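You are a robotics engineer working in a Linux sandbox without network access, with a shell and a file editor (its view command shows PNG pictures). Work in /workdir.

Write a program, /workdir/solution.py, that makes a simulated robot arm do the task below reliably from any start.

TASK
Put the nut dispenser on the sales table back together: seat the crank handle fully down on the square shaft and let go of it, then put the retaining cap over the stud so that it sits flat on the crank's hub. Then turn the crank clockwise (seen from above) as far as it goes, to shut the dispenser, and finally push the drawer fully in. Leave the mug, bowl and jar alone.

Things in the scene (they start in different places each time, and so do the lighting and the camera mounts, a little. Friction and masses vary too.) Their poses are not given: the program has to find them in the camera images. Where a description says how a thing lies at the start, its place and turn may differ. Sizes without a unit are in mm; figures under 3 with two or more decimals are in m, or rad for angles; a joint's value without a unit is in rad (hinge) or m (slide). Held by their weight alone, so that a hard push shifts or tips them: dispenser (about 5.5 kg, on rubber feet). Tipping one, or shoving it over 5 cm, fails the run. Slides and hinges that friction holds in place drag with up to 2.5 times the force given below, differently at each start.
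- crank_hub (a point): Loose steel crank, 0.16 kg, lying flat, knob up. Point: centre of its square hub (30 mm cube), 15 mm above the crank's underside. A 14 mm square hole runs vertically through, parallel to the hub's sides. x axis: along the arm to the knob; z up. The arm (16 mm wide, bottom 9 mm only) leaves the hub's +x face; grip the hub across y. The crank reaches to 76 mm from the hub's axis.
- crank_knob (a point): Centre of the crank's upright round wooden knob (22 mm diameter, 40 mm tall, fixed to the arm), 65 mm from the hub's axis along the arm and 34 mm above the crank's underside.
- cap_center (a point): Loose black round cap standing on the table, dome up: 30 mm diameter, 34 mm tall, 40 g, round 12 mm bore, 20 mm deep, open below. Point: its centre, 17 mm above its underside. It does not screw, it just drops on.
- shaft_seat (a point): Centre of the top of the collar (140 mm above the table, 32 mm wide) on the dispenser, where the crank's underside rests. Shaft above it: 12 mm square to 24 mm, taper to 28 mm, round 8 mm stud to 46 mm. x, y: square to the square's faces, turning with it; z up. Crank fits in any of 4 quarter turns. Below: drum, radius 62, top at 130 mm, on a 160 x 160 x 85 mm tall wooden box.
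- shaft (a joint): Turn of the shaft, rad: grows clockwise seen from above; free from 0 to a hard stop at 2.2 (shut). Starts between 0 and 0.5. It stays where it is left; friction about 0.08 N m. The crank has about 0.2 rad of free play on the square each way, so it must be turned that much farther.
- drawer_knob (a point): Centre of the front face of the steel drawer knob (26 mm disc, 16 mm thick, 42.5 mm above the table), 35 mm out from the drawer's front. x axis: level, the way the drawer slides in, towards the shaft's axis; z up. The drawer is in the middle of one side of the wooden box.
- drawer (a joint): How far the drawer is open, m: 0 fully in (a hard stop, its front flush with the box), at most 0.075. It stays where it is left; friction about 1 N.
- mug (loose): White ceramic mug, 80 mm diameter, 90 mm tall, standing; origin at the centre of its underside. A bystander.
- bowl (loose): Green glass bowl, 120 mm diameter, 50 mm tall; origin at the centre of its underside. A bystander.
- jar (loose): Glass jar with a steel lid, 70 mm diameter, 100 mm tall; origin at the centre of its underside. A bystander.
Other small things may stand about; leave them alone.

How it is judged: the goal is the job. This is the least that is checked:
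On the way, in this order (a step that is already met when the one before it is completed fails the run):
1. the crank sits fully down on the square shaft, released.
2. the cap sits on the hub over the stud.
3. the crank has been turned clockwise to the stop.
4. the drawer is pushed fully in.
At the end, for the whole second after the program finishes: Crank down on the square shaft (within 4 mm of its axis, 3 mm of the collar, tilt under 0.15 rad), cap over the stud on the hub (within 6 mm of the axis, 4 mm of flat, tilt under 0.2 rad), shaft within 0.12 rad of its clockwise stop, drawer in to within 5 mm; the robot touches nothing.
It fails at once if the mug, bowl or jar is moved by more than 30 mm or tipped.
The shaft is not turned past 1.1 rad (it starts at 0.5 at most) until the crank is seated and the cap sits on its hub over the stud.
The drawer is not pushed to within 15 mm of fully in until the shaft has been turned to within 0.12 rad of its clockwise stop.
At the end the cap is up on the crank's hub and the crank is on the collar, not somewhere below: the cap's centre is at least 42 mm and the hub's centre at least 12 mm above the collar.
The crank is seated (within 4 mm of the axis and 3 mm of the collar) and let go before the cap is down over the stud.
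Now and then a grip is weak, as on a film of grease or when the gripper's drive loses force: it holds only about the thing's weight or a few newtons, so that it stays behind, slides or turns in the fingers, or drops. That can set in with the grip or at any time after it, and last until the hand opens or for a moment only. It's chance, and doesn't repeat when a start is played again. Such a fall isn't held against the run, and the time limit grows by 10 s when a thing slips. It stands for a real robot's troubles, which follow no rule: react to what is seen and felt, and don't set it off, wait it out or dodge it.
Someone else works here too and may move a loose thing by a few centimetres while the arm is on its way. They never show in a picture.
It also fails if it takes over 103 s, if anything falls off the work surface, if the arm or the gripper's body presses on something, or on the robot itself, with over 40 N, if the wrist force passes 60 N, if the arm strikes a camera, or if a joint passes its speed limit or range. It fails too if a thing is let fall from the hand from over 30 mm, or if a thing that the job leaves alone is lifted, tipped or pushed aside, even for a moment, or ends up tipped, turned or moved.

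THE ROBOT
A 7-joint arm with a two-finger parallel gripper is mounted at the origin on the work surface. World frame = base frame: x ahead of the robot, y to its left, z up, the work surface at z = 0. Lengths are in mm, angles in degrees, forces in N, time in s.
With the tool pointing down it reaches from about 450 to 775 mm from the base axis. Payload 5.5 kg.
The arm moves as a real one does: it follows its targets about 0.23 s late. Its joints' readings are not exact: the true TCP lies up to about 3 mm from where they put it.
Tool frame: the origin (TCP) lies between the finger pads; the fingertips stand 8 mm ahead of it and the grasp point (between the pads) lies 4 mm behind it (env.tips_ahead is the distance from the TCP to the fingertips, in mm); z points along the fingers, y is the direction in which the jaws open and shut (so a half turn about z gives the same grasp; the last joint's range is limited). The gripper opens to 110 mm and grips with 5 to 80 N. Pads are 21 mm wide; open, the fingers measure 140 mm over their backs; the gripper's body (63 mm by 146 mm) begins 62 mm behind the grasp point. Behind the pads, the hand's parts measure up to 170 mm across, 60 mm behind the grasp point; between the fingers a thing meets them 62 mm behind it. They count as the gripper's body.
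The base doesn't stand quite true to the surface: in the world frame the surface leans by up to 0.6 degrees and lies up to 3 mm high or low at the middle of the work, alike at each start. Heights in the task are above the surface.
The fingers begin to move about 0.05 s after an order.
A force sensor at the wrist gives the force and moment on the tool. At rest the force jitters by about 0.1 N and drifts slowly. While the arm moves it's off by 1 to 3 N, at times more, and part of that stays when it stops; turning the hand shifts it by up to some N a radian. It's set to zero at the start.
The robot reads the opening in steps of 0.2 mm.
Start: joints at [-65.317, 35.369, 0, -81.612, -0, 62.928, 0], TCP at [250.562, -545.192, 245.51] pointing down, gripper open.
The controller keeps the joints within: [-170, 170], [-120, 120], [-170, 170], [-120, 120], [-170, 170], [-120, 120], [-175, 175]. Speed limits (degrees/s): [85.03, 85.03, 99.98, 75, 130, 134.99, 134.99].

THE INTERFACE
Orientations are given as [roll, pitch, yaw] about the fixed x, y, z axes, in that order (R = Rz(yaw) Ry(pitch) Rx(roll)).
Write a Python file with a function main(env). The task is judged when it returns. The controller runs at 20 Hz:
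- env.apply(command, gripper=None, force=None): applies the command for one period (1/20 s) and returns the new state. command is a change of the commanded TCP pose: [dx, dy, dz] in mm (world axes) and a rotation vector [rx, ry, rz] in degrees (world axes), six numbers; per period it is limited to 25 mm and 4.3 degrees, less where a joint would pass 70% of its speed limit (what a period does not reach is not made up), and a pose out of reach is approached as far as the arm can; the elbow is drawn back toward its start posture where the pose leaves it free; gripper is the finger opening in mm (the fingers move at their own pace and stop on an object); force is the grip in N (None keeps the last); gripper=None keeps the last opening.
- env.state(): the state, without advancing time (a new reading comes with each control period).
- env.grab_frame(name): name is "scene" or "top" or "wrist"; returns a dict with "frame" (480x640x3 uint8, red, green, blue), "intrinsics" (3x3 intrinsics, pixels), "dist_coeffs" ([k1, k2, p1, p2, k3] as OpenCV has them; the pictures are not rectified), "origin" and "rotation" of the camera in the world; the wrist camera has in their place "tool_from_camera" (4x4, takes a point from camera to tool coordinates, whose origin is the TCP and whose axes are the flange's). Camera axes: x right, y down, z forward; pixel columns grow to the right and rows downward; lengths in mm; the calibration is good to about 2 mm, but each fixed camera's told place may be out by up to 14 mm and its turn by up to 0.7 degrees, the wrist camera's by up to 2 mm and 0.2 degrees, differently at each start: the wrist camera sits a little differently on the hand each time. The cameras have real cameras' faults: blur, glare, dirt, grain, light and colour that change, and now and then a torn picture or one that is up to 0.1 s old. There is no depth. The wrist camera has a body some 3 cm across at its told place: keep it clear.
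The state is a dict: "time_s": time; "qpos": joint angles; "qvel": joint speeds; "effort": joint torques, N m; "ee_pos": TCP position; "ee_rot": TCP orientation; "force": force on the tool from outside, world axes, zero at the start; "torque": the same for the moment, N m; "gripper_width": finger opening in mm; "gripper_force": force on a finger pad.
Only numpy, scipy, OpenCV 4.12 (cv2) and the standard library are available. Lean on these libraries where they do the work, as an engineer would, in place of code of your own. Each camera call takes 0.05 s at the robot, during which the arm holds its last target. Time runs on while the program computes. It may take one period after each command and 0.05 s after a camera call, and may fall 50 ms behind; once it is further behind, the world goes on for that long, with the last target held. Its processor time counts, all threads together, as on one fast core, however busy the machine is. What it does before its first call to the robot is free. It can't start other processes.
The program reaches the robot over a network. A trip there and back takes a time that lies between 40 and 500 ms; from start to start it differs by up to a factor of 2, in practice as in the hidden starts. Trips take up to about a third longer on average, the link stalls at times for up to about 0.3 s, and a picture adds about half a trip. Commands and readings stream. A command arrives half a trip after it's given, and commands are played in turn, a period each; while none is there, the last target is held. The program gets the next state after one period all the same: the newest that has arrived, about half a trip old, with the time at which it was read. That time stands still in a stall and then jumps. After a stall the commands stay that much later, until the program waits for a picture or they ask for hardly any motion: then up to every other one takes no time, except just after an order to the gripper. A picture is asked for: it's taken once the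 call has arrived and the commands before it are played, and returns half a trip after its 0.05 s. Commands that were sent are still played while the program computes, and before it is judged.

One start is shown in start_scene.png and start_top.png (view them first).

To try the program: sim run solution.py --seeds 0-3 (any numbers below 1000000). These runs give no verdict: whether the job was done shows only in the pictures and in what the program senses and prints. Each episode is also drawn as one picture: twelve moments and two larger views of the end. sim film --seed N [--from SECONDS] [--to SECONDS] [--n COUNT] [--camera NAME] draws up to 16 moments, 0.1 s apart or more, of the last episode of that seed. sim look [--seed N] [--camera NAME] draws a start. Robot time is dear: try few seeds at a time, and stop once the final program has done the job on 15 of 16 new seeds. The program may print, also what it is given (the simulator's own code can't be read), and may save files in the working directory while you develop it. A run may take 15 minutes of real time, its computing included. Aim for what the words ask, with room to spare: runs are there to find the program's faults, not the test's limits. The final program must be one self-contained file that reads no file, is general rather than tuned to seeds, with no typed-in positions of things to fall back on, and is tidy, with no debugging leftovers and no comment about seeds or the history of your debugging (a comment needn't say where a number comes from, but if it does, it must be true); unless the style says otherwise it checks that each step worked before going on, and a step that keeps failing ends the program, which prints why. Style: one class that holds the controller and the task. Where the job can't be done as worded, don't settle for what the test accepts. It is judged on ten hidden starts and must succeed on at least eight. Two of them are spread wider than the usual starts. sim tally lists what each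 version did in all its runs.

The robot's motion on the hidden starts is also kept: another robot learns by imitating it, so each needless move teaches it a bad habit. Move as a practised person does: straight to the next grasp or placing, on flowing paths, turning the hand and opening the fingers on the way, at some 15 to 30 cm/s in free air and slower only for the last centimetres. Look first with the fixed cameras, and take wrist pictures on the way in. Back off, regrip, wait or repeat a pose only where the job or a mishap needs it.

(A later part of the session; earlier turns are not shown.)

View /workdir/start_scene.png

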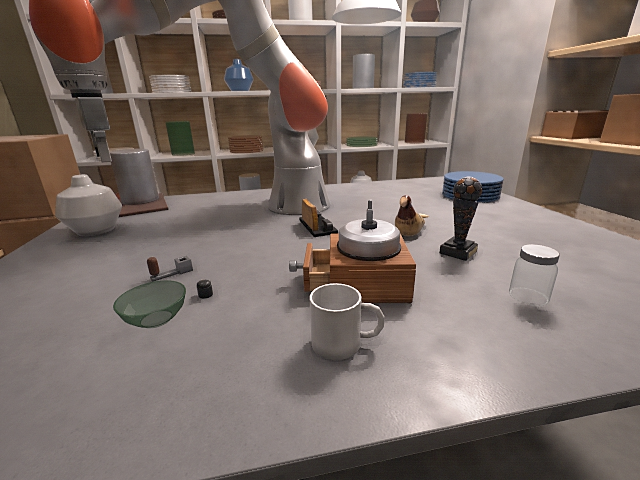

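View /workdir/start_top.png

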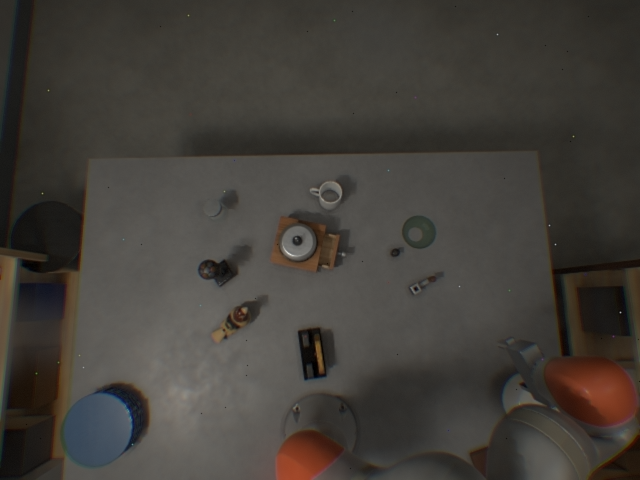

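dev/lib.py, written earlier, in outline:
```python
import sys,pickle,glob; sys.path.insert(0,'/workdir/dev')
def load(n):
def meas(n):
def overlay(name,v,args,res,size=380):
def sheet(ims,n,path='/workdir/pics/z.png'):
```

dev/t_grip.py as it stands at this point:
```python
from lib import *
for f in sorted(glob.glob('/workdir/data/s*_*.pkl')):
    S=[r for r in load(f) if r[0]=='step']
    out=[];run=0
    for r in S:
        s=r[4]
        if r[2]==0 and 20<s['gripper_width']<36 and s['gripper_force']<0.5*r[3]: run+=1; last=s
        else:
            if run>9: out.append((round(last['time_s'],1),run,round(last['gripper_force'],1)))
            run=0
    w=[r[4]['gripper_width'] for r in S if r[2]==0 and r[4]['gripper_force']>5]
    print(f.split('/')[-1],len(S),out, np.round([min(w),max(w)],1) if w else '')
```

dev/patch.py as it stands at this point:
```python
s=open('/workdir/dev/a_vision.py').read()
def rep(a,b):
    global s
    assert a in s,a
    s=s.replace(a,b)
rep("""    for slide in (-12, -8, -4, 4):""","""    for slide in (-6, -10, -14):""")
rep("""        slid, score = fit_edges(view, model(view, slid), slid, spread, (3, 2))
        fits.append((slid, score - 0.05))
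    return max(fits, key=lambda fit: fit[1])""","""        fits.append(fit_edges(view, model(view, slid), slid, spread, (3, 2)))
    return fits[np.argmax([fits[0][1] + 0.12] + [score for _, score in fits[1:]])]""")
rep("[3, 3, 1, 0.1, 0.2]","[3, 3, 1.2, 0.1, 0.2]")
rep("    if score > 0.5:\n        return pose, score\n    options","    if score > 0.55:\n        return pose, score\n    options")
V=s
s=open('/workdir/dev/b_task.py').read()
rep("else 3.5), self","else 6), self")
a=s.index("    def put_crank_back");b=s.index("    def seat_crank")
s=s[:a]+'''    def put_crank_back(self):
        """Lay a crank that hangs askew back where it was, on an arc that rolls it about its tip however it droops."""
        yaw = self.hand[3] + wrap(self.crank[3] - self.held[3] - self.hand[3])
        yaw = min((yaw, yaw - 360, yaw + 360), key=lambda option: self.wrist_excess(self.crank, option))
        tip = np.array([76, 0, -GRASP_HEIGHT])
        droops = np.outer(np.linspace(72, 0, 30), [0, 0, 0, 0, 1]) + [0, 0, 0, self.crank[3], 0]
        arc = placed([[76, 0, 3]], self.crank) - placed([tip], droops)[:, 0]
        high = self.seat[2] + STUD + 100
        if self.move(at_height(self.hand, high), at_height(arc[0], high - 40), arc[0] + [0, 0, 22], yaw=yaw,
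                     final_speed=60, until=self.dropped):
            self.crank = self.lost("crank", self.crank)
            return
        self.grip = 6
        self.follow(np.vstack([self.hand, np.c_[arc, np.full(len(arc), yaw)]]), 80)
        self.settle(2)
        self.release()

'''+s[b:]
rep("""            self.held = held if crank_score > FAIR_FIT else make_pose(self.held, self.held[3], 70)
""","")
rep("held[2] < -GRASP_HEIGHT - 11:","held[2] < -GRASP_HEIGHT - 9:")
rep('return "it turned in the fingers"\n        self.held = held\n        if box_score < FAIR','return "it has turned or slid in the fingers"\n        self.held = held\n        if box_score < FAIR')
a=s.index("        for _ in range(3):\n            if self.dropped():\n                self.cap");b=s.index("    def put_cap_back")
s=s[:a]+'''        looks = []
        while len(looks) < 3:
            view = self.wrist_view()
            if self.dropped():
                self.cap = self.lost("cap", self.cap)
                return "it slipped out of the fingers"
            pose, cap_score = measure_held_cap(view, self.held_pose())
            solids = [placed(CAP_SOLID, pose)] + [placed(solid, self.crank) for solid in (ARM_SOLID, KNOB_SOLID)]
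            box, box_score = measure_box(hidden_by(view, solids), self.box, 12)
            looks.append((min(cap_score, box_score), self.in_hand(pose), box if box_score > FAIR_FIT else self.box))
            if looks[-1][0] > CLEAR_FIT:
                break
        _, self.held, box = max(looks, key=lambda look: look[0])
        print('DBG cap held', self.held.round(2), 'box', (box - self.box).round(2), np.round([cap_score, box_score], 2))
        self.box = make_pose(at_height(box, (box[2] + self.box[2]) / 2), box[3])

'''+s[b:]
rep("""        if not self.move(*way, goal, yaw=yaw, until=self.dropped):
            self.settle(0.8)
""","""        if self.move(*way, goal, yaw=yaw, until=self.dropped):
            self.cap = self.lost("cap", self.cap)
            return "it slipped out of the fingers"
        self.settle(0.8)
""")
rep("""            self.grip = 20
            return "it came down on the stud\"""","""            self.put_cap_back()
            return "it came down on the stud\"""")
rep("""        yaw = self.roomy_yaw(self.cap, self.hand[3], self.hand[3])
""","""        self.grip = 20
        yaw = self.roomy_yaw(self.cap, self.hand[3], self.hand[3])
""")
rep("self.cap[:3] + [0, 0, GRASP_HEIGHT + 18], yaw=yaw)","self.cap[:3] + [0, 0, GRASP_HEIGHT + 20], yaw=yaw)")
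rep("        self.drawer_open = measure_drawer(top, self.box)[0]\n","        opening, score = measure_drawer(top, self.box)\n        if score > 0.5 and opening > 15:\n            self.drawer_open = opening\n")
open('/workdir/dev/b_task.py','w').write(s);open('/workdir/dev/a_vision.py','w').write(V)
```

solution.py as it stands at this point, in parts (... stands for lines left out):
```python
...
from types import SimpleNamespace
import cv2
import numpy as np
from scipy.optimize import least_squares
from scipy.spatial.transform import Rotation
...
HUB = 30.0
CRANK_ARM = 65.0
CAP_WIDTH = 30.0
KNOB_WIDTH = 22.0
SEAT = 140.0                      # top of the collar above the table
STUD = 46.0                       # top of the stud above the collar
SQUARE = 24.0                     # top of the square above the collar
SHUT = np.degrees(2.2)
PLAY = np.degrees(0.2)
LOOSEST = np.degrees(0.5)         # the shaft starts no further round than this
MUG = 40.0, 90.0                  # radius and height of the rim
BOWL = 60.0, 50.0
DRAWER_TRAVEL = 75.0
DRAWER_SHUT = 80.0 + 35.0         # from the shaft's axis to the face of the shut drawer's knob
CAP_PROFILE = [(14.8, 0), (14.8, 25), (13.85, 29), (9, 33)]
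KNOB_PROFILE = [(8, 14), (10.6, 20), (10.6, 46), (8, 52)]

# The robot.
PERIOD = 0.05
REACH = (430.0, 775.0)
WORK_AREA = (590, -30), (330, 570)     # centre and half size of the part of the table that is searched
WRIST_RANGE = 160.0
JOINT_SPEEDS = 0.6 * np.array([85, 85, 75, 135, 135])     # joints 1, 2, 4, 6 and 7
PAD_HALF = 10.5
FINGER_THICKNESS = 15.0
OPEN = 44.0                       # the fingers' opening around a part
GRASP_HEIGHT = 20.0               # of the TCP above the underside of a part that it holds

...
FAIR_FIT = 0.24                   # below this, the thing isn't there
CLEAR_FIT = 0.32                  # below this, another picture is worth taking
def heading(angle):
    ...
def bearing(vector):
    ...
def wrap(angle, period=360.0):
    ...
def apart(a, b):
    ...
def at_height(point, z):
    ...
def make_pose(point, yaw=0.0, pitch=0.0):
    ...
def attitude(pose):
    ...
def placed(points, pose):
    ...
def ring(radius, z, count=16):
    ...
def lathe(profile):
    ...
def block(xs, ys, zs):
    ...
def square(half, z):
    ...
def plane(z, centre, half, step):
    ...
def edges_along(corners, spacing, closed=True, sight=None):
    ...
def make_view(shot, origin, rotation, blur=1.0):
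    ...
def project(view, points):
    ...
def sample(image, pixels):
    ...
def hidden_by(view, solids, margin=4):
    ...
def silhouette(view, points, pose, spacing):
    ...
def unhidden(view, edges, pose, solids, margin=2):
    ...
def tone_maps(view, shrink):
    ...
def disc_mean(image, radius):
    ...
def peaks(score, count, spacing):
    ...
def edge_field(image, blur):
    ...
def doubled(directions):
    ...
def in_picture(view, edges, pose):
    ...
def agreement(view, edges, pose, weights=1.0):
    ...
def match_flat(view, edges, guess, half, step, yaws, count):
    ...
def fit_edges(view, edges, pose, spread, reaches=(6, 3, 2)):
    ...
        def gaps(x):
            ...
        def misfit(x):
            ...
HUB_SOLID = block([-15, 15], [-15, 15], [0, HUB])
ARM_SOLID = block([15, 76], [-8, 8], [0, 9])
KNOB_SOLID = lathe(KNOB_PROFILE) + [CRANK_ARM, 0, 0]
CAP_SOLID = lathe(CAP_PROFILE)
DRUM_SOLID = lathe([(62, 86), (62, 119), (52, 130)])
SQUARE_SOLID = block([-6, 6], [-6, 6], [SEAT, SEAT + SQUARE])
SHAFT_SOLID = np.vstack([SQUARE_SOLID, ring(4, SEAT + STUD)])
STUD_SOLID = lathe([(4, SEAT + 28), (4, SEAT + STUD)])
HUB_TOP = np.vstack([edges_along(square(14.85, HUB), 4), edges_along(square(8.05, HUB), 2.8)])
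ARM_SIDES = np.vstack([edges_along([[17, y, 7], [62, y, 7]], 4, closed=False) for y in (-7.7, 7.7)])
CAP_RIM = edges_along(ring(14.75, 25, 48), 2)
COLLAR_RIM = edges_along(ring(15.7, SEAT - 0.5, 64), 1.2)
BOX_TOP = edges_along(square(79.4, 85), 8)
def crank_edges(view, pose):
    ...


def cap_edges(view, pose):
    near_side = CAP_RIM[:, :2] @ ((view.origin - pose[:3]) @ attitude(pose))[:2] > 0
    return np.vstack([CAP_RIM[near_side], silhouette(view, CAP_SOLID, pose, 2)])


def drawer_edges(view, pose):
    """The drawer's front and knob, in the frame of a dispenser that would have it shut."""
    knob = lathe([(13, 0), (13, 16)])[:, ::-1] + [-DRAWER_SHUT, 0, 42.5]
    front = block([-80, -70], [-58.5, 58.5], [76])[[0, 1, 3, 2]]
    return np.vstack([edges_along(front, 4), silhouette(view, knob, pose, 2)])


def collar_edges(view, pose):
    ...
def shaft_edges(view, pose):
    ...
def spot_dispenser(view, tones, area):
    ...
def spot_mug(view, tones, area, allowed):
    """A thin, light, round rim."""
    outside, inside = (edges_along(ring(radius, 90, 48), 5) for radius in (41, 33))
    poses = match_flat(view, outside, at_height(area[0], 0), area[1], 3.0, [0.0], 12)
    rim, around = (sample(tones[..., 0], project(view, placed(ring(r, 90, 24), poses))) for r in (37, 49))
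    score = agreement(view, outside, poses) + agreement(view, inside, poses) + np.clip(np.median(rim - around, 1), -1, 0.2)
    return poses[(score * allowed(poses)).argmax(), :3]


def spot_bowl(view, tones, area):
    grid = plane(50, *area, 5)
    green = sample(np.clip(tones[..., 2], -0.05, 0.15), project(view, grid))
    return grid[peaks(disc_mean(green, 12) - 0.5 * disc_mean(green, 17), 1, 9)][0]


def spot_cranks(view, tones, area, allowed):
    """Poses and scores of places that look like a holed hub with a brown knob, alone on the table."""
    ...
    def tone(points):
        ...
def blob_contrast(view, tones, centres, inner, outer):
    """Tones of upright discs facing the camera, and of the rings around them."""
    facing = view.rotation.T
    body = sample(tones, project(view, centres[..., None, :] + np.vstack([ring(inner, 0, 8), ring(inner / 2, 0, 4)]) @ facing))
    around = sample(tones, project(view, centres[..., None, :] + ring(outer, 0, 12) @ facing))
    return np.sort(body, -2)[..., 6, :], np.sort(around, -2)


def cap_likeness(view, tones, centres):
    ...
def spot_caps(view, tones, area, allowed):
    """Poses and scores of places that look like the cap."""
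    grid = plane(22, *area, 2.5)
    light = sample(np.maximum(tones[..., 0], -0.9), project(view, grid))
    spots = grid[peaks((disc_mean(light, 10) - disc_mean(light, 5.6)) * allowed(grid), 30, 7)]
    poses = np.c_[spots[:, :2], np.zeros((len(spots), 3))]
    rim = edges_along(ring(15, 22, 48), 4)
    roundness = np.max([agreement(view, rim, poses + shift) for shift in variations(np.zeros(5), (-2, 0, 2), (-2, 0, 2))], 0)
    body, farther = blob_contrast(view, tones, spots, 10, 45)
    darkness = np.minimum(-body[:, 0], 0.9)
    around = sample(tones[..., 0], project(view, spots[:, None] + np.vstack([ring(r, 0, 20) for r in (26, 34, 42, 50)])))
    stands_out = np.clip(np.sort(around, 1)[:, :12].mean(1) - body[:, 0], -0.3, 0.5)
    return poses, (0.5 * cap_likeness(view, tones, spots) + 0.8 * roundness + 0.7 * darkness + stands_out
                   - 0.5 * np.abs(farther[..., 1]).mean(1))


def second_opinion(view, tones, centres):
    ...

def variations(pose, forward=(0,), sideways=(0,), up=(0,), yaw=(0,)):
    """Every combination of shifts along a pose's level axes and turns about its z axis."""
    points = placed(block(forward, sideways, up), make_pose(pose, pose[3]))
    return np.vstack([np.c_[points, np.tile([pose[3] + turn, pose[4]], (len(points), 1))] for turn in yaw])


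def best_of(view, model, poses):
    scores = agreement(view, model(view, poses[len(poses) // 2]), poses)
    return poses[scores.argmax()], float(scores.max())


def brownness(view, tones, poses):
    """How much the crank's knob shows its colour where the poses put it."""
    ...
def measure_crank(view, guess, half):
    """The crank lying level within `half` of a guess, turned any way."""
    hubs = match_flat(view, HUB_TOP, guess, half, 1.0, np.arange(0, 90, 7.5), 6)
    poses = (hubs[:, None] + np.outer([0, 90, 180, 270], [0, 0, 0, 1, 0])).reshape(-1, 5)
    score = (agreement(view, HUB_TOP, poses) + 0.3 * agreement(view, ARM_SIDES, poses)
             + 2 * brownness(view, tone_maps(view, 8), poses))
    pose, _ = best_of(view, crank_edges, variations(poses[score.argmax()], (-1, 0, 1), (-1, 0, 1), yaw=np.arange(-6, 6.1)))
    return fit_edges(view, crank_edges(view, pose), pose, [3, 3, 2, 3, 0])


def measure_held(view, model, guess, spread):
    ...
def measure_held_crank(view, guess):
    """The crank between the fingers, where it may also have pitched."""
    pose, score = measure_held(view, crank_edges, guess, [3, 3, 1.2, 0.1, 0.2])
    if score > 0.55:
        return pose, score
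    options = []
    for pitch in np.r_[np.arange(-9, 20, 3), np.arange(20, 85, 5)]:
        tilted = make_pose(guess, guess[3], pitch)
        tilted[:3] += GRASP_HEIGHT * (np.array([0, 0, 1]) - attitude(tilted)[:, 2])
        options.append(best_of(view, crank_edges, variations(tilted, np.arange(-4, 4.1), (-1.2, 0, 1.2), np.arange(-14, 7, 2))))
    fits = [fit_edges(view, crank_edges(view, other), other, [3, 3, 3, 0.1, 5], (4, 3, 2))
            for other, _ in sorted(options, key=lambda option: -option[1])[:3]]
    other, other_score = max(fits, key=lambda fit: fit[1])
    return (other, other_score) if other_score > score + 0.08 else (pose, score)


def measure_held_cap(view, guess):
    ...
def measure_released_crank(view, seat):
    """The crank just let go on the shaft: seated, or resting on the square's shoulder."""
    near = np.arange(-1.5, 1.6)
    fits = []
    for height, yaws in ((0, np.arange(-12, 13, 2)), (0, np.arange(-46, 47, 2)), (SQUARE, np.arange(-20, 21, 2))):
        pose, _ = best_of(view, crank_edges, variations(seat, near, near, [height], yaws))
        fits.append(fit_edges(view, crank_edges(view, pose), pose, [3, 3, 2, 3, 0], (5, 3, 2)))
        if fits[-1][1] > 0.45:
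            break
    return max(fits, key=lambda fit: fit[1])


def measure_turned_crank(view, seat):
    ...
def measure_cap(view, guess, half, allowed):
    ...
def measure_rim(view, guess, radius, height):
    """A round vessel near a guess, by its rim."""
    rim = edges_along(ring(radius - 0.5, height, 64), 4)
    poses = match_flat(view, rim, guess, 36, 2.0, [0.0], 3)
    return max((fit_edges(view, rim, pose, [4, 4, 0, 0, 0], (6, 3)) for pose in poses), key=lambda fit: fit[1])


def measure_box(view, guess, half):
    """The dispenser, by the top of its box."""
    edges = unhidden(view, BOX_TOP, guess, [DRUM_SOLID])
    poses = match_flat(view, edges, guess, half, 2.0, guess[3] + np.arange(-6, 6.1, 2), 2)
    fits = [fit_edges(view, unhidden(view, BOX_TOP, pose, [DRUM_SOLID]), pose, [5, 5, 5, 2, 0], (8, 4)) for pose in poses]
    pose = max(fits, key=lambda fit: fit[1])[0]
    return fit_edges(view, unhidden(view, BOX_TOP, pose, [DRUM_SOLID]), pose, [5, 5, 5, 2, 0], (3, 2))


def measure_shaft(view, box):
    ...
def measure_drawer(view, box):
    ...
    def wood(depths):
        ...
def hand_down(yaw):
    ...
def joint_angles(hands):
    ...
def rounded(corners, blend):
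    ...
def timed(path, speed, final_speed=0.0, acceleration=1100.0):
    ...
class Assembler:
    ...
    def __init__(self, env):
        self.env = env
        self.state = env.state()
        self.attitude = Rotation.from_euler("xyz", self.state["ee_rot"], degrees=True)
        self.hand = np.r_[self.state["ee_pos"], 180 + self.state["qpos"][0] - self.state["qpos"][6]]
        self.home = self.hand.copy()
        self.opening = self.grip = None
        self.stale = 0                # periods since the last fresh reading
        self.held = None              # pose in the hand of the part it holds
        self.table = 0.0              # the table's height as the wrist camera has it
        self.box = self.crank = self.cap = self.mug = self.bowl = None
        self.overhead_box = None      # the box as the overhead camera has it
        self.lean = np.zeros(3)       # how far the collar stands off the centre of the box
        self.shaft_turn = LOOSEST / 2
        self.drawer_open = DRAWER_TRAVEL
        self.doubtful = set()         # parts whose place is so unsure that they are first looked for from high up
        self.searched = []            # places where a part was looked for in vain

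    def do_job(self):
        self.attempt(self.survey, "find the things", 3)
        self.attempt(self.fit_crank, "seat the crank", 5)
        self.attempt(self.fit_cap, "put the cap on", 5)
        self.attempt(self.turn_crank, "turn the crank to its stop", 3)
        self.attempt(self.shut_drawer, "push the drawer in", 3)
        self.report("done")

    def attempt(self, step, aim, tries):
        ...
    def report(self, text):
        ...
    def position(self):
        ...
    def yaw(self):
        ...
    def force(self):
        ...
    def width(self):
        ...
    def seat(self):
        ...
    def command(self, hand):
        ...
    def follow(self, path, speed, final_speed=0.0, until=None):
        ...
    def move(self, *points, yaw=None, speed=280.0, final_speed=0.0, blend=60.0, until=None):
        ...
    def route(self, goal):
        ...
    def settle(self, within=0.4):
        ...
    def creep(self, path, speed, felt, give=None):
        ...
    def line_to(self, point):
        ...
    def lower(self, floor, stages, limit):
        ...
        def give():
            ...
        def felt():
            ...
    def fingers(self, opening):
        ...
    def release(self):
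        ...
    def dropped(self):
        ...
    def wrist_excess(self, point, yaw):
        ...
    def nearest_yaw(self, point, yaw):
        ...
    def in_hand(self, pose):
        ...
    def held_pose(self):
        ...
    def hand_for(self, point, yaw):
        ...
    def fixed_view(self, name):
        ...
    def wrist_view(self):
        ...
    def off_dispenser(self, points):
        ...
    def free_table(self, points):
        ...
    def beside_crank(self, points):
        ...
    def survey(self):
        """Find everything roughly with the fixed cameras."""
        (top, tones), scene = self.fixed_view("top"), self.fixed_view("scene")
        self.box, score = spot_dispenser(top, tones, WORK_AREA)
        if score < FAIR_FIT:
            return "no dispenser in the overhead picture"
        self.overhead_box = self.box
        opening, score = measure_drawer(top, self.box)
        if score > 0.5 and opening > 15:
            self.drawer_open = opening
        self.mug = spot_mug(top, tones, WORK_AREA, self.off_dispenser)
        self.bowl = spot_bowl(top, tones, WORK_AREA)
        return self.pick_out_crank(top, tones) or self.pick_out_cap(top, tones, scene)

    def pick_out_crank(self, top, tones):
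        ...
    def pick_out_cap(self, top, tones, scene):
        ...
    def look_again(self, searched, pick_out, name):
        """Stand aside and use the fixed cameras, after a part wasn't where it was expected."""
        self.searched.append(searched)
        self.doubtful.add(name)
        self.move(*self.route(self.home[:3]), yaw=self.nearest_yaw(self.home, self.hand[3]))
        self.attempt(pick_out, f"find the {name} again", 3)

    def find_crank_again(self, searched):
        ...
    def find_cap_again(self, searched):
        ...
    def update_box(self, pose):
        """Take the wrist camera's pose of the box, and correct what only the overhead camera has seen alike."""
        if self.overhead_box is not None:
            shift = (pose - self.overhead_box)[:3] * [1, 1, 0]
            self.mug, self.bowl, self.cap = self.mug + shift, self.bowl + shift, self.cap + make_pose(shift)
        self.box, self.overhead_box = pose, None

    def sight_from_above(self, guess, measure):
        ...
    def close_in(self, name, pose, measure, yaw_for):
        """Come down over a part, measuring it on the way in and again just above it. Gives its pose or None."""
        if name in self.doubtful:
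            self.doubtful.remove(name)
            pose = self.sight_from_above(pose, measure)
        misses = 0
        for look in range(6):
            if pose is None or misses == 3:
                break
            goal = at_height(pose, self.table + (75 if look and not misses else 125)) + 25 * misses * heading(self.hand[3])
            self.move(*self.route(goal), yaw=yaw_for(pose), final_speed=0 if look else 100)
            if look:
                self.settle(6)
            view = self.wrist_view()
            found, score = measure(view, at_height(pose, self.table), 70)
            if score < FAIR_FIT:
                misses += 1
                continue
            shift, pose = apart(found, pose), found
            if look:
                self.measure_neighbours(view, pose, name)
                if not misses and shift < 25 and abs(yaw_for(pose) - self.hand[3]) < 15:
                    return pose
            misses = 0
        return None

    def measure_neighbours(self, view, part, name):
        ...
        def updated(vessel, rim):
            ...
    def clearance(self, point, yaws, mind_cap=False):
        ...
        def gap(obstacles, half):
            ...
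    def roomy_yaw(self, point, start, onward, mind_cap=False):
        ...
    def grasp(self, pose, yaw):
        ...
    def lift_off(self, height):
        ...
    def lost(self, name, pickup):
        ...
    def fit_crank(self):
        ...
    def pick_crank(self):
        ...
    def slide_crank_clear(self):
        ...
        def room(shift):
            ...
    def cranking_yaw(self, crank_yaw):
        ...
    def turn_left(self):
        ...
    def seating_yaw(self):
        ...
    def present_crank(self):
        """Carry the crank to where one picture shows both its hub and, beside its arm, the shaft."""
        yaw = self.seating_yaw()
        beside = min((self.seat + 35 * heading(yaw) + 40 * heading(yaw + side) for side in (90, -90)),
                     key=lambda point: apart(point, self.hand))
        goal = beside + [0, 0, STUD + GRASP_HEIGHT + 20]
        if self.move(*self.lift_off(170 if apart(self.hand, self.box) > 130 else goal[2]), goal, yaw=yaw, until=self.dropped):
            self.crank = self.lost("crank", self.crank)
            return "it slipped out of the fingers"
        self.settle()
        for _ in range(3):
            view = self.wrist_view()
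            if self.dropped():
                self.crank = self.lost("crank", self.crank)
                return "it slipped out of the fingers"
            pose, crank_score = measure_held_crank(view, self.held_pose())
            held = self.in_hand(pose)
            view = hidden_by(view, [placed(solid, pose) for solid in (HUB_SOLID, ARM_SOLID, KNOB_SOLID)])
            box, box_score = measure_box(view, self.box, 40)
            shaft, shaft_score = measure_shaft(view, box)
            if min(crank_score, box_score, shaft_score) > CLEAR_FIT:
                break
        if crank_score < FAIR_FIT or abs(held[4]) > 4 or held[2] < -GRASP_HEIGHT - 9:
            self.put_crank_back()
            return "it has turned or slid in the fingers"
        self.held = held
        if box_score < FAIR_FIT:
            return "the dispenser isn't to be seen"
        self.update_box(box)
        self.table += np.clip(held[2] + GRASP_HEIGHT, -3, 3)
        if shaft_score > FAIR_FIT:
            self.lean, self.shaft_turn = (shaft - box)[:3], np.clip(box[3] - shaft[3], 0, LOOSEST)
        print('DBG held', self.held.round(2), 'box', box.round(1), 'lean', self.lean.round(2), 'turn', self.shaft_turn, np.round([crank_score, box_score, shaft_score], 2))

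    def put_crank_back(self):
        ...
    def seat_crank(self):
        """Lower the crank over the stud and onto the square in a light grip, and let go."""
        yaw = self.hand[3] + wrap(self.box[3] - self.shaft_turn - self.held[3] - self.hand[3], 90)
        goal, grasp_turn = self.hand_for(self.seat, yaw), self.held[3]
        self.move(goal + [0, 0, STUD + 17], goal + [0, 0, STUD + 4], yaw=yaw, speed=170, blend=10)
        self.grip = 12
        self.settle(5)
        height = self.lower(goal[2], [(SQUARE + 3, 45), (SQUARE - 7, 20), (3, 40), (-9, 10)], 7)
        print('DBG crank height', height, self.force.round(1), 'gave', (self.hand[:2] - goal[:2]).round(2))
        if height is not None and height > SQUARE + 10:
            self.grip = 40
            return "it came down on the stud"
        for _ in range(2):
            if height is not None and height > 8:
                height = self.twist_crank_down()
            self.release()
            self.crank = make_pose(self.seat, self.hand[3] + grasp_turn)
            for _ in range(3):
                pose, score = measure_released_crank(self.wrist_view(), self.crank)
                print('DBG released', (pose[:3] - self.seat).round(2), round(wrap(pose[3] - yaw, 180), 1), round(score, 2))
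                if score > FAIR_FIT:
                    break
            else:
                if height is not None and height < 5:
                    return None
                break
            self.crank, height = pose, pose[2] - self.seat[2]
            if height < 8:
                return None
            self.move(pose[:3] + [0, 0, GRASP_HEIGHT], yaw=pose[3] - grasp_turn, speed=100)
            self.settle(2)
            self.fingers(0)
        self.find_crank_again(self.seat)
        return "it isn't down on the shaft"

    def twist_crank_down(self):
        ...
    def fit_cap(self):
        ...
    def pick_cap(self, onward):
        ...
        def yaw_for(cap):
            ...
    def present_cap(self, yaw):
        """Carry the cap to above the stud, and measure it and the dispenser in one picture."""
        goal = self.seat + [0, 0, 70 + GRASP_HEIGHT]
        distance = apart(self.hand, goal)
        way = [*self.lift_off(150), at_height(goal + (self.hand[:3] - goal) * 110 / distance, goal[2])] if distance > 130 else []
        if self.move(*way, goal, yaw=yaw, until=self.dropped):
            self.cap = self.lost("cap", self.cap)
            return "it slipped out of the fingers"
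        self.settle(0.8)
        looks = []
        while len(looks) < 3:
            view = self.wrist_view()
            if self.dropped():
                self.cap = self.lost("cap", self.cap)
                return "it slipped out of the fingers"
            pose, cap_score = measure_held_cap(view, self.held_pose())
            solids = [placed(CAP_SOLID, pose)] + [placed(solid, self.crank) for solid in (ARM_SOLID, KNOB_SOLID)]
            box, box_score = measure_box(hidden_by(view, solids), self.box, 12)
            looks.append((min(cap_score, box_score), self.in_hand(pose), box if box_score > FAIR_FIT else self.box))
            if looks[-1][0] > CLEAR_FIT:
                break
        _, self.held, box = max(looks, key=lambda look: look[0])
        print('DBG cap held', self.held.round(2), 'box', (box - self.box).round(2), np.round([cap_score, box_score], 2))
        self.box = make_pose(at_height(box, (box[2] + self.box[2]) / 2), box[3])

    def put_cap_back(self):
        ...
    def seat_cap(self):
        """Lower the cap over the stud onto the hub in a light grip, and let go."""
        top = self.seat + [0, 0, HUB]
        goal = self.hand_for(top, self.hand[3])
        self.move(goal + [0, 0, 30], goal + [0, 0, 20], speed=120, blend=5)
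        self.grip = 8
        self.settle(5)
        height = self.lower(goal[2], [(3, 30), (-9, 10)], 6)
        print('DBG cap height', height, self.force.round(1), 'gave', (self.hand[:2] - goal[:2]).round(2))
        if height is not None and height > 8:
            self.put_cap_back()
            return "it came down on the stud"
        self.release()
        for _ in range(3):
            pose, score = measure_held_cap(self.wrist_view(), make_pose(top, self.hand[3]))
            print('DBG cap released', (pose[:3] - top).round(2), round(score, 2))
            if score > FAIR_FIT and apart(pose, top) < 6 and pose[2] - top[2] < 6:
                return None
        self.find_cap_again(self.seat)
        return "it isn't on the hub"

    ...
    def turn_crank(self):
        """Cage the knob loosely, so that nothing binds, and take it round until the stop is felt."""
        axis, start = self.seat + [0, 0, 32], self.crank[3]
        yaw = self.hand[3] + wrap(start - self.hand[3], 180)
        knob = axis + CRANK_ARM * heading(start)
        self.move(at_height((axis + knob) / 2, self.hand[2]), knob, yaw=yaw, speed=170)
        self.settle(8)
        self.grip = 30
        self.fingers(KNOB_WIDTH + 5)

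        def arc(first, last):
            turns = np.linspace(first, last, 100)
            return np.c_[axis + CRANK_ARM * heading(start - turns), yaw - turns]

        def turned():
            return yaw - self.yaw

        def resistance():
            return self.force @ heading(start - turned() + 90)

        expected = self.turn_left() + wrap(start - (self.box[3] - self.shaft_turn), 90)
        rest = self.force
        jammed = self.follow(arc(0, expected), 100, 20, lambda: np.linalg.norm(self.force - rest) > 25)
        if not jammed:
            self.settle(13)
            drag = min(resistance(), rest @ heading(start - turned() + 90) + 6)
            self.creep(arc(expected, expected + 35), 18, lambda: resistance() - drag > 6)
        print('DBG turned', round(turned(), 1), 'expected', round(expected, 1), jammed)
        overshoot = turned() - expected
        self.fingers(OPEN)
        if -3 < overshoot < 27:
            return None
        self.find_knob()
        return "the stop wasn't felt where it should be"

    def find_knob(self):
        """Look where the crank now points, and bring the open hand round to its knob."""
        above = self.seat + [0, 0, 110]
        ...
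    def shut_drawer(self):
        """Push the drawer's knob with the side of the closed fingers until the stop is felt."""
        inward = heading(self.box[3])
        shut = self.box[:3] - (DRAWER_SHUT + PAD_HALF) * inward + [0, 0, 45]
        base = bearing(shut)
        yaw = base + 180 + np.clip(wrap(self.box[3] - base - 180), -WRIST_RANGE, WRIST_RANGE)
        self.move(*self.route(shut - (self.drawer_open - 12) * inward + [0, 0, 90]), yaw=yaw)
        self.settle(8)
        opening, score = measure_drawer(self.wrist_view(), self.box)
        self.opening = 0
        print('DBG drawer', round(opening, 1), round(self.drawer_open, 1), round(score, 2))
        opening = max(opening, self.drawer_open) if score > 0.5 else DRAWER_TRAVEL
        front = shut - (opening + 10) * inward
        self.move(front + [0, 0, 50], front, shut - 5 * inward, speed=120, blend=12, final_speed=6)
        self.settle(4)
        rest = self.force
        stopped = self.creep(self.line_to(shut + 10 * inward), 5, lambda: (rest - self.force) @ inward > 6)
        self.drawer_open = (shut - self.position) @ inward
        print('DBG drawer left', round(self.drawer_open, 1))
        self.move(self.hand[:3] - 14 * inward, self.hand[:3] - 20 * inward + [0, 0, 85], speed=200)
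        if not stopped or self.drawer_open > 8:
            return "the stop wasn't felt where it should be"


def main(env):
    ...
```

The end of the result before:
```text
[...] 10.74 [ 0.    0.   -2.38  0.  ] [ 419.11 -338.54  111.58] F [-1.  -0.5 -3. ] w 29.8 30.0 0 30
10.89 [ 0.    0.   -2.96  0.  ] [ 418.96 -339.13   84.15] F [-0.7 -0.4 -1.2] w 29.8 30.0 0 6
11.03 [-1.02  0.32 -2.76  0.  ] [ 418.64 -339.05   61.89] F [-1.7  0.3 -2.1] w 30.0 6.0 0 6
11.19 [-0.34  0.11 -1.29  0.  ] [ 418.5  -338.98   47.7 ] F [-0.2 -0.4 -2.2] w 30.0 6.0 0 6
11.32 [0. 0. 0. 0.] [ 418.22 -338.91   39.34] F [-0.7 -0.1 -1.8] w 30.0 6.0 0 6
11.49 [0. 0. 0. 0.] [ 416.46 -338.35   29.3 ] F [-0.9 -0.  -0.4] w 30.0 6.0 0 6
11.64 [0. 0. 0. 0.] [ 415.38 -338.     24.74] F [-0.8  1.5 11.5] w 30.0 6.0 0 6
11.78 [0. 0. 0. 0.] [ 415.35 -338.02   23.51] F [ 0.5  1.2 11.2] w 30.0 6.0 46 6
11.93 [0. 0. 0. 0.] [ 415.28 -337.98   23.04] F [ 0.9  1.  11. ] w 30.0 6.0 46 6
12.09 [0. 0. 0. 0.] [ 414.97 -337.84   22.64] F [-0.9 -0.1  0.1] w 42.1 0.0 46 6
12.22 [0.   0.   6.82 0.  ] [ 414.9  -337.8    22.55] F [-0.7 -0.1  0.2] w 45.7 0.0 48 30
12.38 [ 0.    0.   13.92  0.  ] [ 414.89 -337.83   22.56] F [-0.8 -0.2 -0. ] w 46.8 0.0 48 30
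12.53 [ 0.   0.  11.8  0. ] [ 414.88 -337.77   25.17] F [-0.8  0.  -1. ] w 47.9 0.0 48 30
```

```bash
cd /workdir && cat > dev/t_grip.py <<'E'
from lib import *
for f in sorted(glob.glob('/workdir/data/s*_*.pkl')):
    S=[r for r in load(f) if r[0]=='step']
    out=[];held=0
    for i,r in enumerate(S):
        s=r[4]
        same=i>14 and all(q[2]==0 and q[3]==r[3] for q in S[i-14:i+1])
        if same and 20<s['gripper_width']<36 and abs(s['gripper_force']-r[3])>0.12*r[3] and S[i-8][4]['gripper_force']>1: out.append((round(s['time_s'],2),round(s['gripper_force'],1),r[3]))
    print(f.split('/')[-1],out)
E
cd dev && OMP_NUM_THREADS=1 python3 t_grip.py | cut -c1-400
```

```text
s0_0.pkl []
s0_1.pkl []
s0_2.pkl []
s100_0.pkl []
s101_0.pkl []
s102_0.pkl []
s103_0.pkl []
s104_0.pkl []
s105_0.pkl []
s11_0.pkl []
s1_0.pkl []
s1_1.pkl []
s2_0.pkl []
s2_1.pkl []
s3_0.pkl []
s3_1.pkl []
s4_0.pkl []
s59_0.pkl []
s5_0.pkl []
s66_0.pkl []
s6_0.pkl [(6.63, 18.9, 30)]
s6_1.pkl []
s75_0.pkl []
s75_1.pkl []
s75_2.pkl []
s76_0.pkl []
s79_0.pkl []
s79_1.pkl []
s79_2.pkl []
s7_0.pkl []
s8_0.pkl [(24.27, 4.5, 8), (24.35, 4.5, 8), (24.4, 4.5, 8), (24.44, 4.5, 8), (24.48, 4.5, 8), (24.54, 4.5, 8), (24.59, 4.5, 8), (24.63, 4.5, 8), (24.69, 4.5, 8), (24.75, 4.5, 8), (24.79, 4.5, 8), (24.85, 4.5, 8), (24.9, 4.5, 8), (24.93, 4.5, 8), (24.99, 4.5, 8), (25.05, 4.5, 8), (25.1, 4.5, 8), (25.12, 4.5, 8), (25.18, 4.5, 8), (25.25, 4.5, 8), (25.3, 4.5, 8), (25.34, 4.5, 8), (25.4, 4.5, 8), (25.
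s90_0.pkl []
```

```bash
cd /workdir && rm -f pics/z.png && python3 -c "
import cv2,glob,numpy as np
fs=sorted(glob.glob('looks/top_*.png'))[:30]
ims=[cv2.resize(cv2.imread(f),(320,240),interpolation=cv2.INTER_AREA) for f in fs]
cv2.imwrite('pics/z.png',np.vstack([np.hstack(ims[i:i+6]) for i in range(0,30,6)]))"
```

View /workdir/pics/z.png

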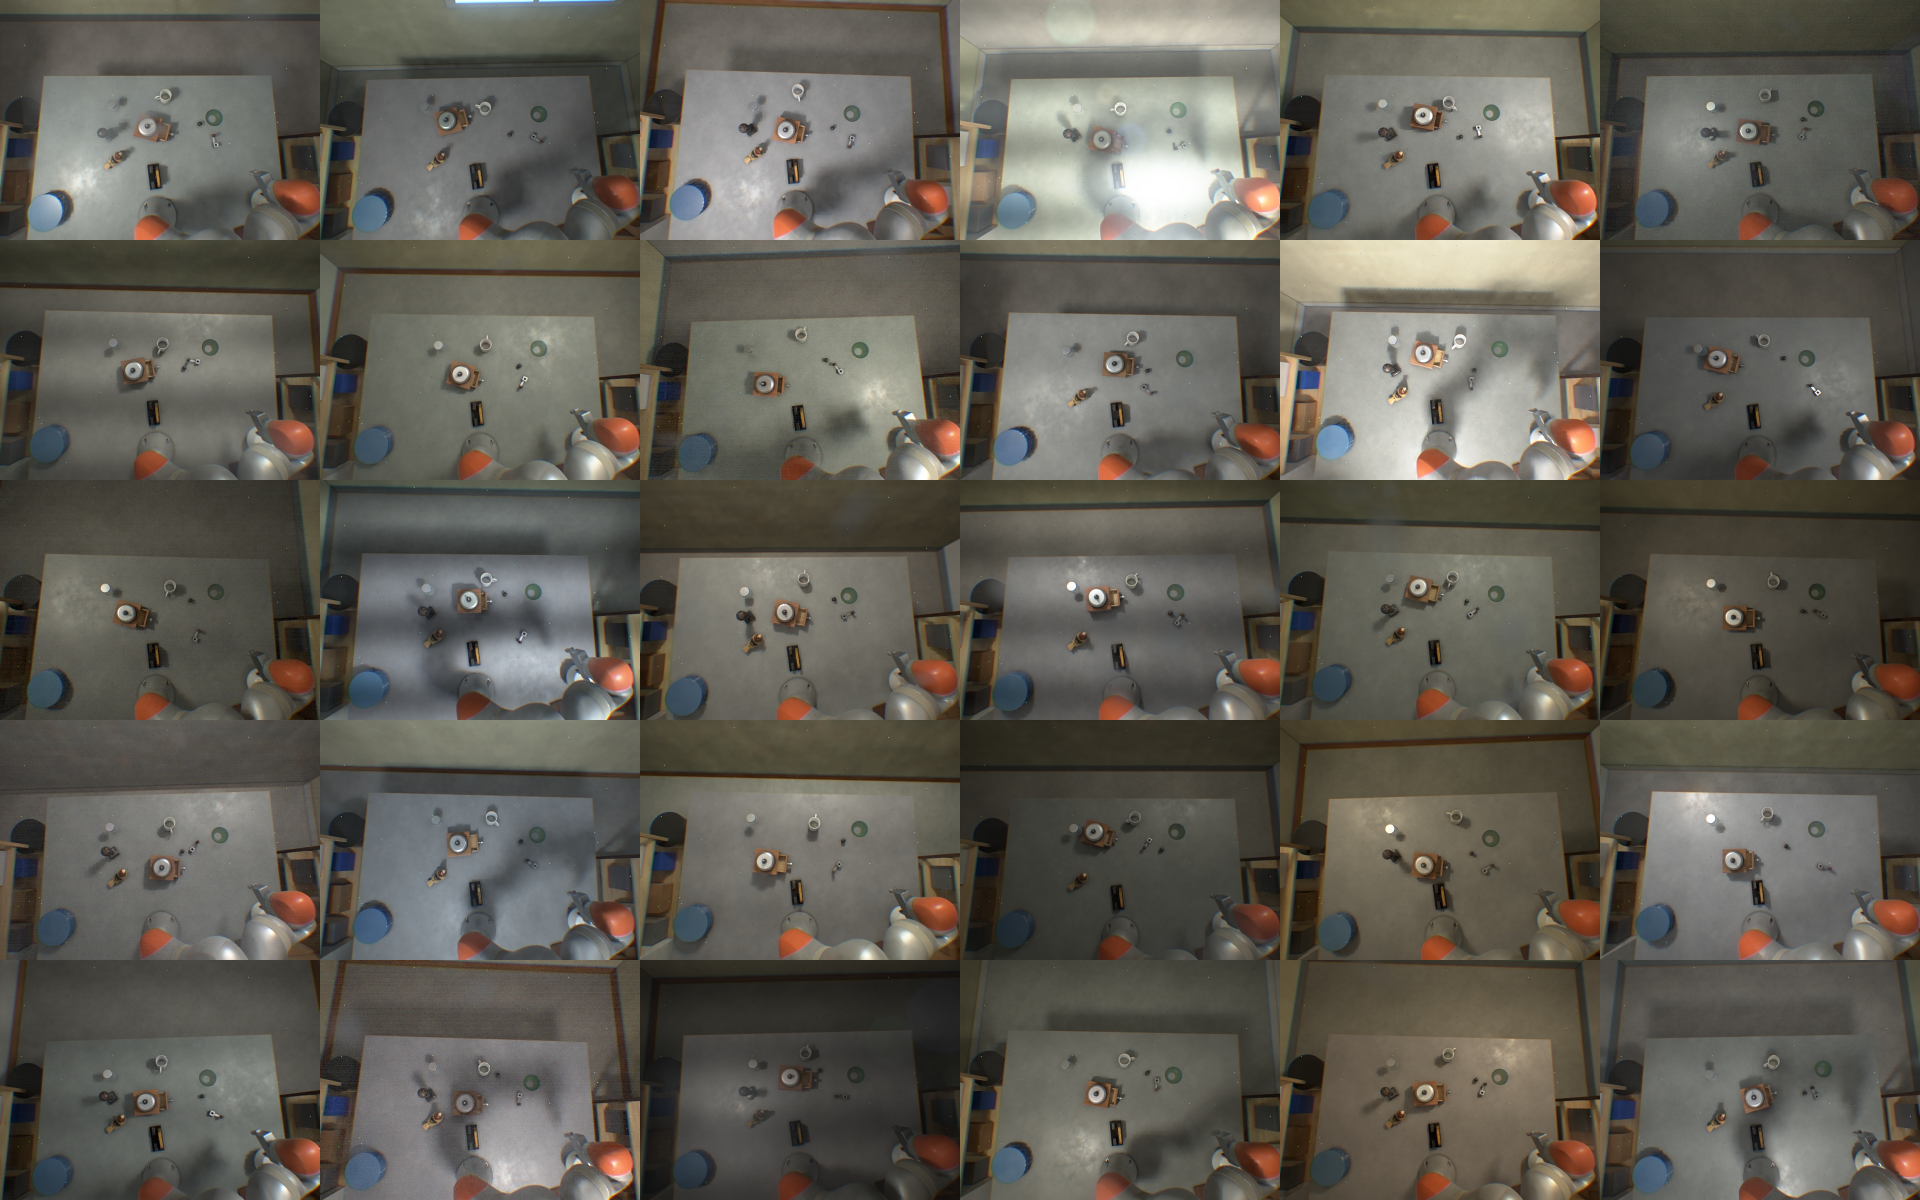

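```bash
cd /workdir && cat dev/t_fixed.py
```

```text
exec(open('/workdir/dev/lib.py').read())
import re
items=[(s,pickle.load(open(f'data/fx_{k}.pkl','rb'))) for s,k in re.findall(r'seed (\d+):.*?\n    (\w{6}) ',open('data/fx.txt').read(),re.S)]
st=pickle.load(open('data/p0_0.pkl','rb'))['state']
if len(sys.argv)>1:
    d=items[0][1]
    items=[(s,{'top':dict(d['top'],frame=cv2.imread(f'looks/top_{s}.png')[...,::-1].copy(),origin=[440,-15,1245],rotation=[-171,0,-91]),'scene':d['scene']}) for s in range(100)]
    second_opinion=lambda v,t,c:np.full(len(c),.6)
class Env:
    def state(s): return st
    def grab_frame(s,n): return s.d[n]
_sd=spot_dispenser
def spot_dispenser(*a):
    global SC; r=_sd(*a);SC=r[1];return r
out=[]
for s,d in items:
    e=Env();e.d=d;A=Assembler(e);tr=A.survey();v=A.fixed_view('top')[0]
    p,h,c=A.box,A.crank,A.cap;k=h[:3]+65*heading(h[3]);inw=heading(p[3])
    y=A.roomy_yaw(c,180,180)
    front=p[:3]-(125.5+A.drawer_open+11)*inw;loc=np.abs((A.mug-front)@attitude(p))[:2]-[10.5,15]
    ch=A.clearance(h[:3],[h[3]])[0];lc=np.abs((c-h)[:3]@attitude(h))[:2]-[10.5,39]
    row=[A.clearance(c[:3],[y])[0],ch,np.linalg.norm(np.maximum(loc,0))-40,np.linalg.norm(np.maximum(lc,0))-15]
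    if tr or A.doubtful or min(row)<10 or SC<.35 or A.drawer_open<35: print(s,tr,A.doubtful,round(SC,2),'open',round(A.drawer_open),'room cap/crank/drawer-mug/crank-cap',np.round(row))
    im=d['top']['frame'][...,::-1].copy(); X=lambda x,z:tuple(project(v,at_height(x,z)).round().astype(int))
    cv2.line(im,X(p,85),X(p[:3]-(115+A.drawer_open)*inw,42),(0,255,0));cv2.line(im,X(h,30),X(k,45),(0,0,255));cv2.circle(im,X(c,25),8,(255,255,0));cv2.circle(im,X(A.mug,90),3,(255,0,255));cv2.circle(im,X(A.bowl,50),3,(0,255,255));cv2.putText(im,str(s),(232,172),0,.4,(255,255,255))
    out.append(im[160:335,230:470])
sheet(out[:96],8)
```

```bash
cd /workdir && OMP_NUM_THREADS=1 python3 dev/t_fixed.py all
```

```text
39 None {'cap'} 0.72 open 59 room cap/crank/drawer-mug/crank-cap [ 99. 116.  37. 224.]
59 None set() 0.72 open 44 room cap/crank/drawer-mug/crank-cap [133.   1.  66.  78.]
75 None set() 0.68 open 56 room cap/crank/drawer-mug/crank-cap [ 27.   1.  28. 235.]
79 None {'cap'} 0.7 open 44 room cap/crank/drawer-mug/crank-cap [ 26.  49. 271. 170.]
88 None {'cap'} 0.69 open 42 room cap/crank/drawer-mug/crank-cap [ 42. 169. 235. 164.]
```

```bash
cd /workdir && sed 's/min(row)<10/row[2]<40/' dev/t_fixed.py > dev/t_f2.py && OMP_NUM_THREADS=1 python3 dev/t_f2.py all
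```

```text
39 None {'cap'} 0.72 open 59 room cap/crank/drawer-mug/crank-cap [ 99. 116.  37. 224.]
75 None set() 0.68 open 56 room cap/crank/drawer-mug/crank-cap [ 27.   1.  28. 235.]
79 None {'cap'} 0.7 open 44 room cap/crank/drawer-mug/crank-cap [ 26.  49. 271. 170.]
88 None {'cap'} 0.69 open 42 room cap/crank/drawer-mug/crank-cap [ 42. 169. 235. 164.]
97 None set() 0.52 open 59 room cap/crank/drawer-mug/crank-cap [ 51.  53.  36. 183.]
```

```bash
cd /workdir && cp dev/a_vision.py dev/a_v10.bak && cp dev/b_task.py dev/b_v10.bak && cat > dev/patch.py <<'E'
import re
def rep(a,b):
    global s
    assert s.count(a)==1,(s.count(a),a)
    s=s.replace(a,b)
s=open('/workdir/dev/a_vision.py').read()
rep("WRIST_RANGE = 160.0","WRIST_RANGE = 155.0               # of the last joint, either way")
rep("WORK_AREA = (590, -30), (330, 570)     # centre and half size of the part of the table that is searched",
    "WORK_AREA = (590, -30), (330, 570)     # centre and half size of the patch of table that is searched")
rep("""    score = agreement(view, outside, poses) + agreement(view, inside, poses) + np.clip(np.median(rim - around, 1), -1, 0.2)
""","""    lightness = np.clip(np.median(rim - around, 1), -1, 0.2)
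    score = agreement(view, outside, poses) + agreement(view, inside, poses) + lightness
""")
rep("""    facing = view.rotation.T
    body = sample(tones, project(view, centres[..., None, :] + np.vstack([ring(inner, 0, 8), ring(inner / 2, 0, 4)]) @ facing))
    around = sample(tones, project(view, centres[..., None, :] + ring(outer, 0, 12) @ facing))
""","""    body, around = (sample(tones, project(view, centres[..., None, :] + points @ view.rotation.T))
                    for points in (np.vstack([ring(inner, 0, 8), ring(inner / 2, 0, 4)]), ring(outer, 0, 12)))
""")
rep("""    roundness = np.max([agreement(view, rim, poses + shift) for shift in variations(np.zeros(5), (-2, 0, 2), (-2, 0, 2))], 0)
""","""    shifts = variations(np.zeros(5), (-2, 0, 2), (-2, 0, 2))
    roundness = np.max([agreement(view, rim, poses + shift) for shift in shifts], 0)
""")
rep("""    around = sample(tones[..., 0], project(view, spots[:, None] + np.vstack([ring(r, 0, 20) for r in (26, 34, 42, 50)])))
""","""    rings = np.vstack([ring(radius, 0, 20) for radius in (26, 34, 42, 50)])
    around = sample(tones[..., 0], project(view, spots[:, None] + rings))
""")
rep("""    pose, _ = best_of(view, crank_edges, variations(poses[score.argmax()], (-1, 0, 1), (-1, 0, 1), yaw=np.arange(-6, 6.1)))
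""","""    near = (-1, 0, 1)
    pose, _ = best_of(view, crank_edges, variations(poses[score.argmax()], near, near, yaw=np.arange(-6, 6.1)))
""")
rep("""        options.append(best_of(view, crank_edges, variations(tilted, np.arange(-4, 4.1), (-1.2, 0, 1.2), np.arange(-14, 7, 2))))
""","""        poses = variations(tilted, np.arange(-4, 4.1), (-1.2, 0, 1.2), np.arange(-14, 7, 2))
        options.append(best_of(view, crank_edges, poses))
""")
rep("""    edges = unhidden(view, BOX_TOP, guess, [DRUM_SOLID])
    poses = match_flat(view, edges, guess, half, 2.0, guess[3] + np.arange(-6, 6.1, 2), 2)
    fits = [fit_edges(view, unhidden(view, BOX_TOP, pose, [DRUM_SOLID]), pose, [5, 5, 5, 2, 0], (8, 4)) for pose in poses]
    pose = max(fits, key=lambda fit: fit[1])[0]
    return fit_edges(view, unhidden(view, BOX_TOP, pose, [DRUM_SOLID]), pose, [5, 5, 5, 2, 0], (3, 2))
""","""    spread = [5, 5, 5, 2, 0]
    poses = match_flat(view, box_edges(view, guess), guess, half, 2.0, guess[3] + np.arange(-6, 6.1, 2), 2)
    pose, _ = best_fit(fit_edges(view, box_edges(view, pose), pose, spread, (8, 4)) for pose in poses)
    return fit_edges(view, box_edges(view, pose), pose, spread, (3, 2))
""")
rep("""def drawer_edges(view""","""def box_edges(view, pose):
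    return unhidden(view, BOX_TOP, pose, [DRUM_SOLID])


def drawer_edges(view""")
rep("""def best_of(view, model, poses):
""","""def best_fit(fits):
    return max(fits, key=lambda fit: fit[1])


def best_of(view, model, poses):
    \"\"\"Of poses that lie close together, the one at which a model agrees best, and that agreement.\"\"\"
""")
rep("other, other_score = max(fits, key=lambda fit: fit[1])","other, other_score = best_fit(fits)")
rep("    return max(fits, key=lambda fit: fit[1])\n\n\ndef measure_turned","    return best_fit(fits)\n\n\ndef measure_turned")
rep("return max((fit_edges(view, rim, pose, [4, 4, 0, 0, 0], (6, 3)) for pose in poses), key=lambda fit: fit[1])","return best_fit(fit_edges(view, rim, pose, [4, 4, 0, 0, 0], (6, 3)) for pose in poses)")
rep("def spot_bowl(view, tones, area):\n","def spot_bowl(view, tones, area):\n    \"\"\"A green disc.\"\"\"\n")
V=s
s=open('/workdir/dev/b_task.py').read()
s=''.join(l for l in s.splitlines(True) if "print('DBG" not in l)
rep("""        self.overhead_box = None      # the box as the overhead camera has it
""","""        self.overhead = []            # the places of things as the overhead camera has them
""")
rep("        self.overhead_box = self.box\n","")
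rep("""        return self.pick_out_crank(top, tones) or self.pick_out_cap(top, tones, scene)
""","""        trouble = self.pick_out_crank(top, tones) or self.pick_out_cap(top, tones, scene)
        self.overhead = [self.mug, self.bowl, self.cap]
        return trouble
""")
rep("""        if self.overhead_box is not None:
            shift = (pose - self.overhead_box)[:3] * [1, 1, 0]
            self.mug, self.bowl, self.cap = self.mug + shift, self.bowl + shift, self.cap + make_pose(shift)
        self.box, self.overhead_box = pose, None
""","""        for place in self.overhead:
            place[:2] += (pose - self.box)[:2]
        self.box, self.overhead = pose, []
""")
rep("        self.searched.append(searched)\n","        self.searched = self.searched[-1:] + [searched]\n")
rep("# places where a part was looked for in vain","# the last places where a part was looked for in vain")
rep("""            goal = at_height(pose, self.table + (75 if look and not misses else 125)) + 25 * misses * heading(self.hand[3])
""","""            height = 75 if look and not misses else 125
            goal = at_height(pose, self.table + height) + 25 * misses * heading(self.hand[3])
""")
rep("""        if self.move(*self.lift_off(170 if apart(self.hand, self.box) > 130 else goal[2]), goal, yaw=yaw, until=self.dropped):
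""","""        way = self.lift_off(170 if apart(self.hand, self.box) > 130 else goal[2])
        if self.move(*way, goal, yaw=yaw, until=self.dropped):
""")
rep("""        way = [*self.lift_off(150), at_height(goal + (self.hand[:3] - goal) * 110 / distance, goal[2])] if distance > 130 else []
""","""        way = []
        if distance > 130:
            way = [*self.lift_off(150), at_height(goal + (self.hand[:3] - goal) * 110 / distance, goal[2])]
""")
rep("""                if height is not None and height < 5:
                    return None
                break
            self.crank, height = pose, pose[2] - self.seat[2]
            if height < 8:
                return None
""","""                if height is not None and height < 5:
                    return self.report("the crank feels seated, though no picture shows it")
                break
            self.crank, height = pose, pose[2] - self.seat[2]
            if height < 8:
                return self.report(f"the crank is seated, {height:.1f} mm above the collar by the camera")
""")
rep("""pose[2] - top[2] < 6:
                return None
""","""pose[2] - top[2] < 6:
                return self.report(f"the cap is on, {apart(pose, top):.1f} mm off the axis by the camera")
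""")
rep("""        overshoot = turned() - expected
        self.fingers(OPEN)
        if -3 < overshoot < 27:
            return None
""","""        turn = turned()
        self.fingers(OPEN)
        if -3 < turn - expected < 27:
            return self.report(f"the stop was felt after {turn:.0f} degrees, with at least {expected:.0f} expected")
""")
rep("""            return "the stop wasn't felt where it should be"


def main""","""            return "the stop wasn't felt where it should be"
        return self.report(f"the drawer's stop was felt {self.drawer_open:.1f} mm before it was expected")


def main""")
rep("""        self.attempt(self.shut_drawer, "push the drawer in", 3)
        self.report("done")
""","""        self.attempt(self.shut_drawer, "push the drawer in", 3)
        self.report("the job is done")
""")
open('/workdir/dev/b_task.py','w').write(s);open('/workdir/dev/a_vision.py','w').write(V)
E
python3 dev/patch.py && cat dev/a_vision.py dev/b_task.py > solution.py && awk 'length>120{print FILENAME": "FNR": "length}' solution.py; python3 -m pyflakes solution.py 2>&1 | head; python3 - <<'E'
import re
t=open('/workdir/solution.py').read()
for n in set(re.findall(r'^\s*def (\w+)',t,re.M)+re.findall(r'^([A-Z_]+) =',t,re.M)):
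    if len(re.findall(r'\b'+n+r'\b',t))<2: print('unused',n)
E
```

```text
solution.py: 819: 123
solution.py: 828: 122
solution.py: 974: 121
solution.py: 1046: 122
unused main
unused __init__
```

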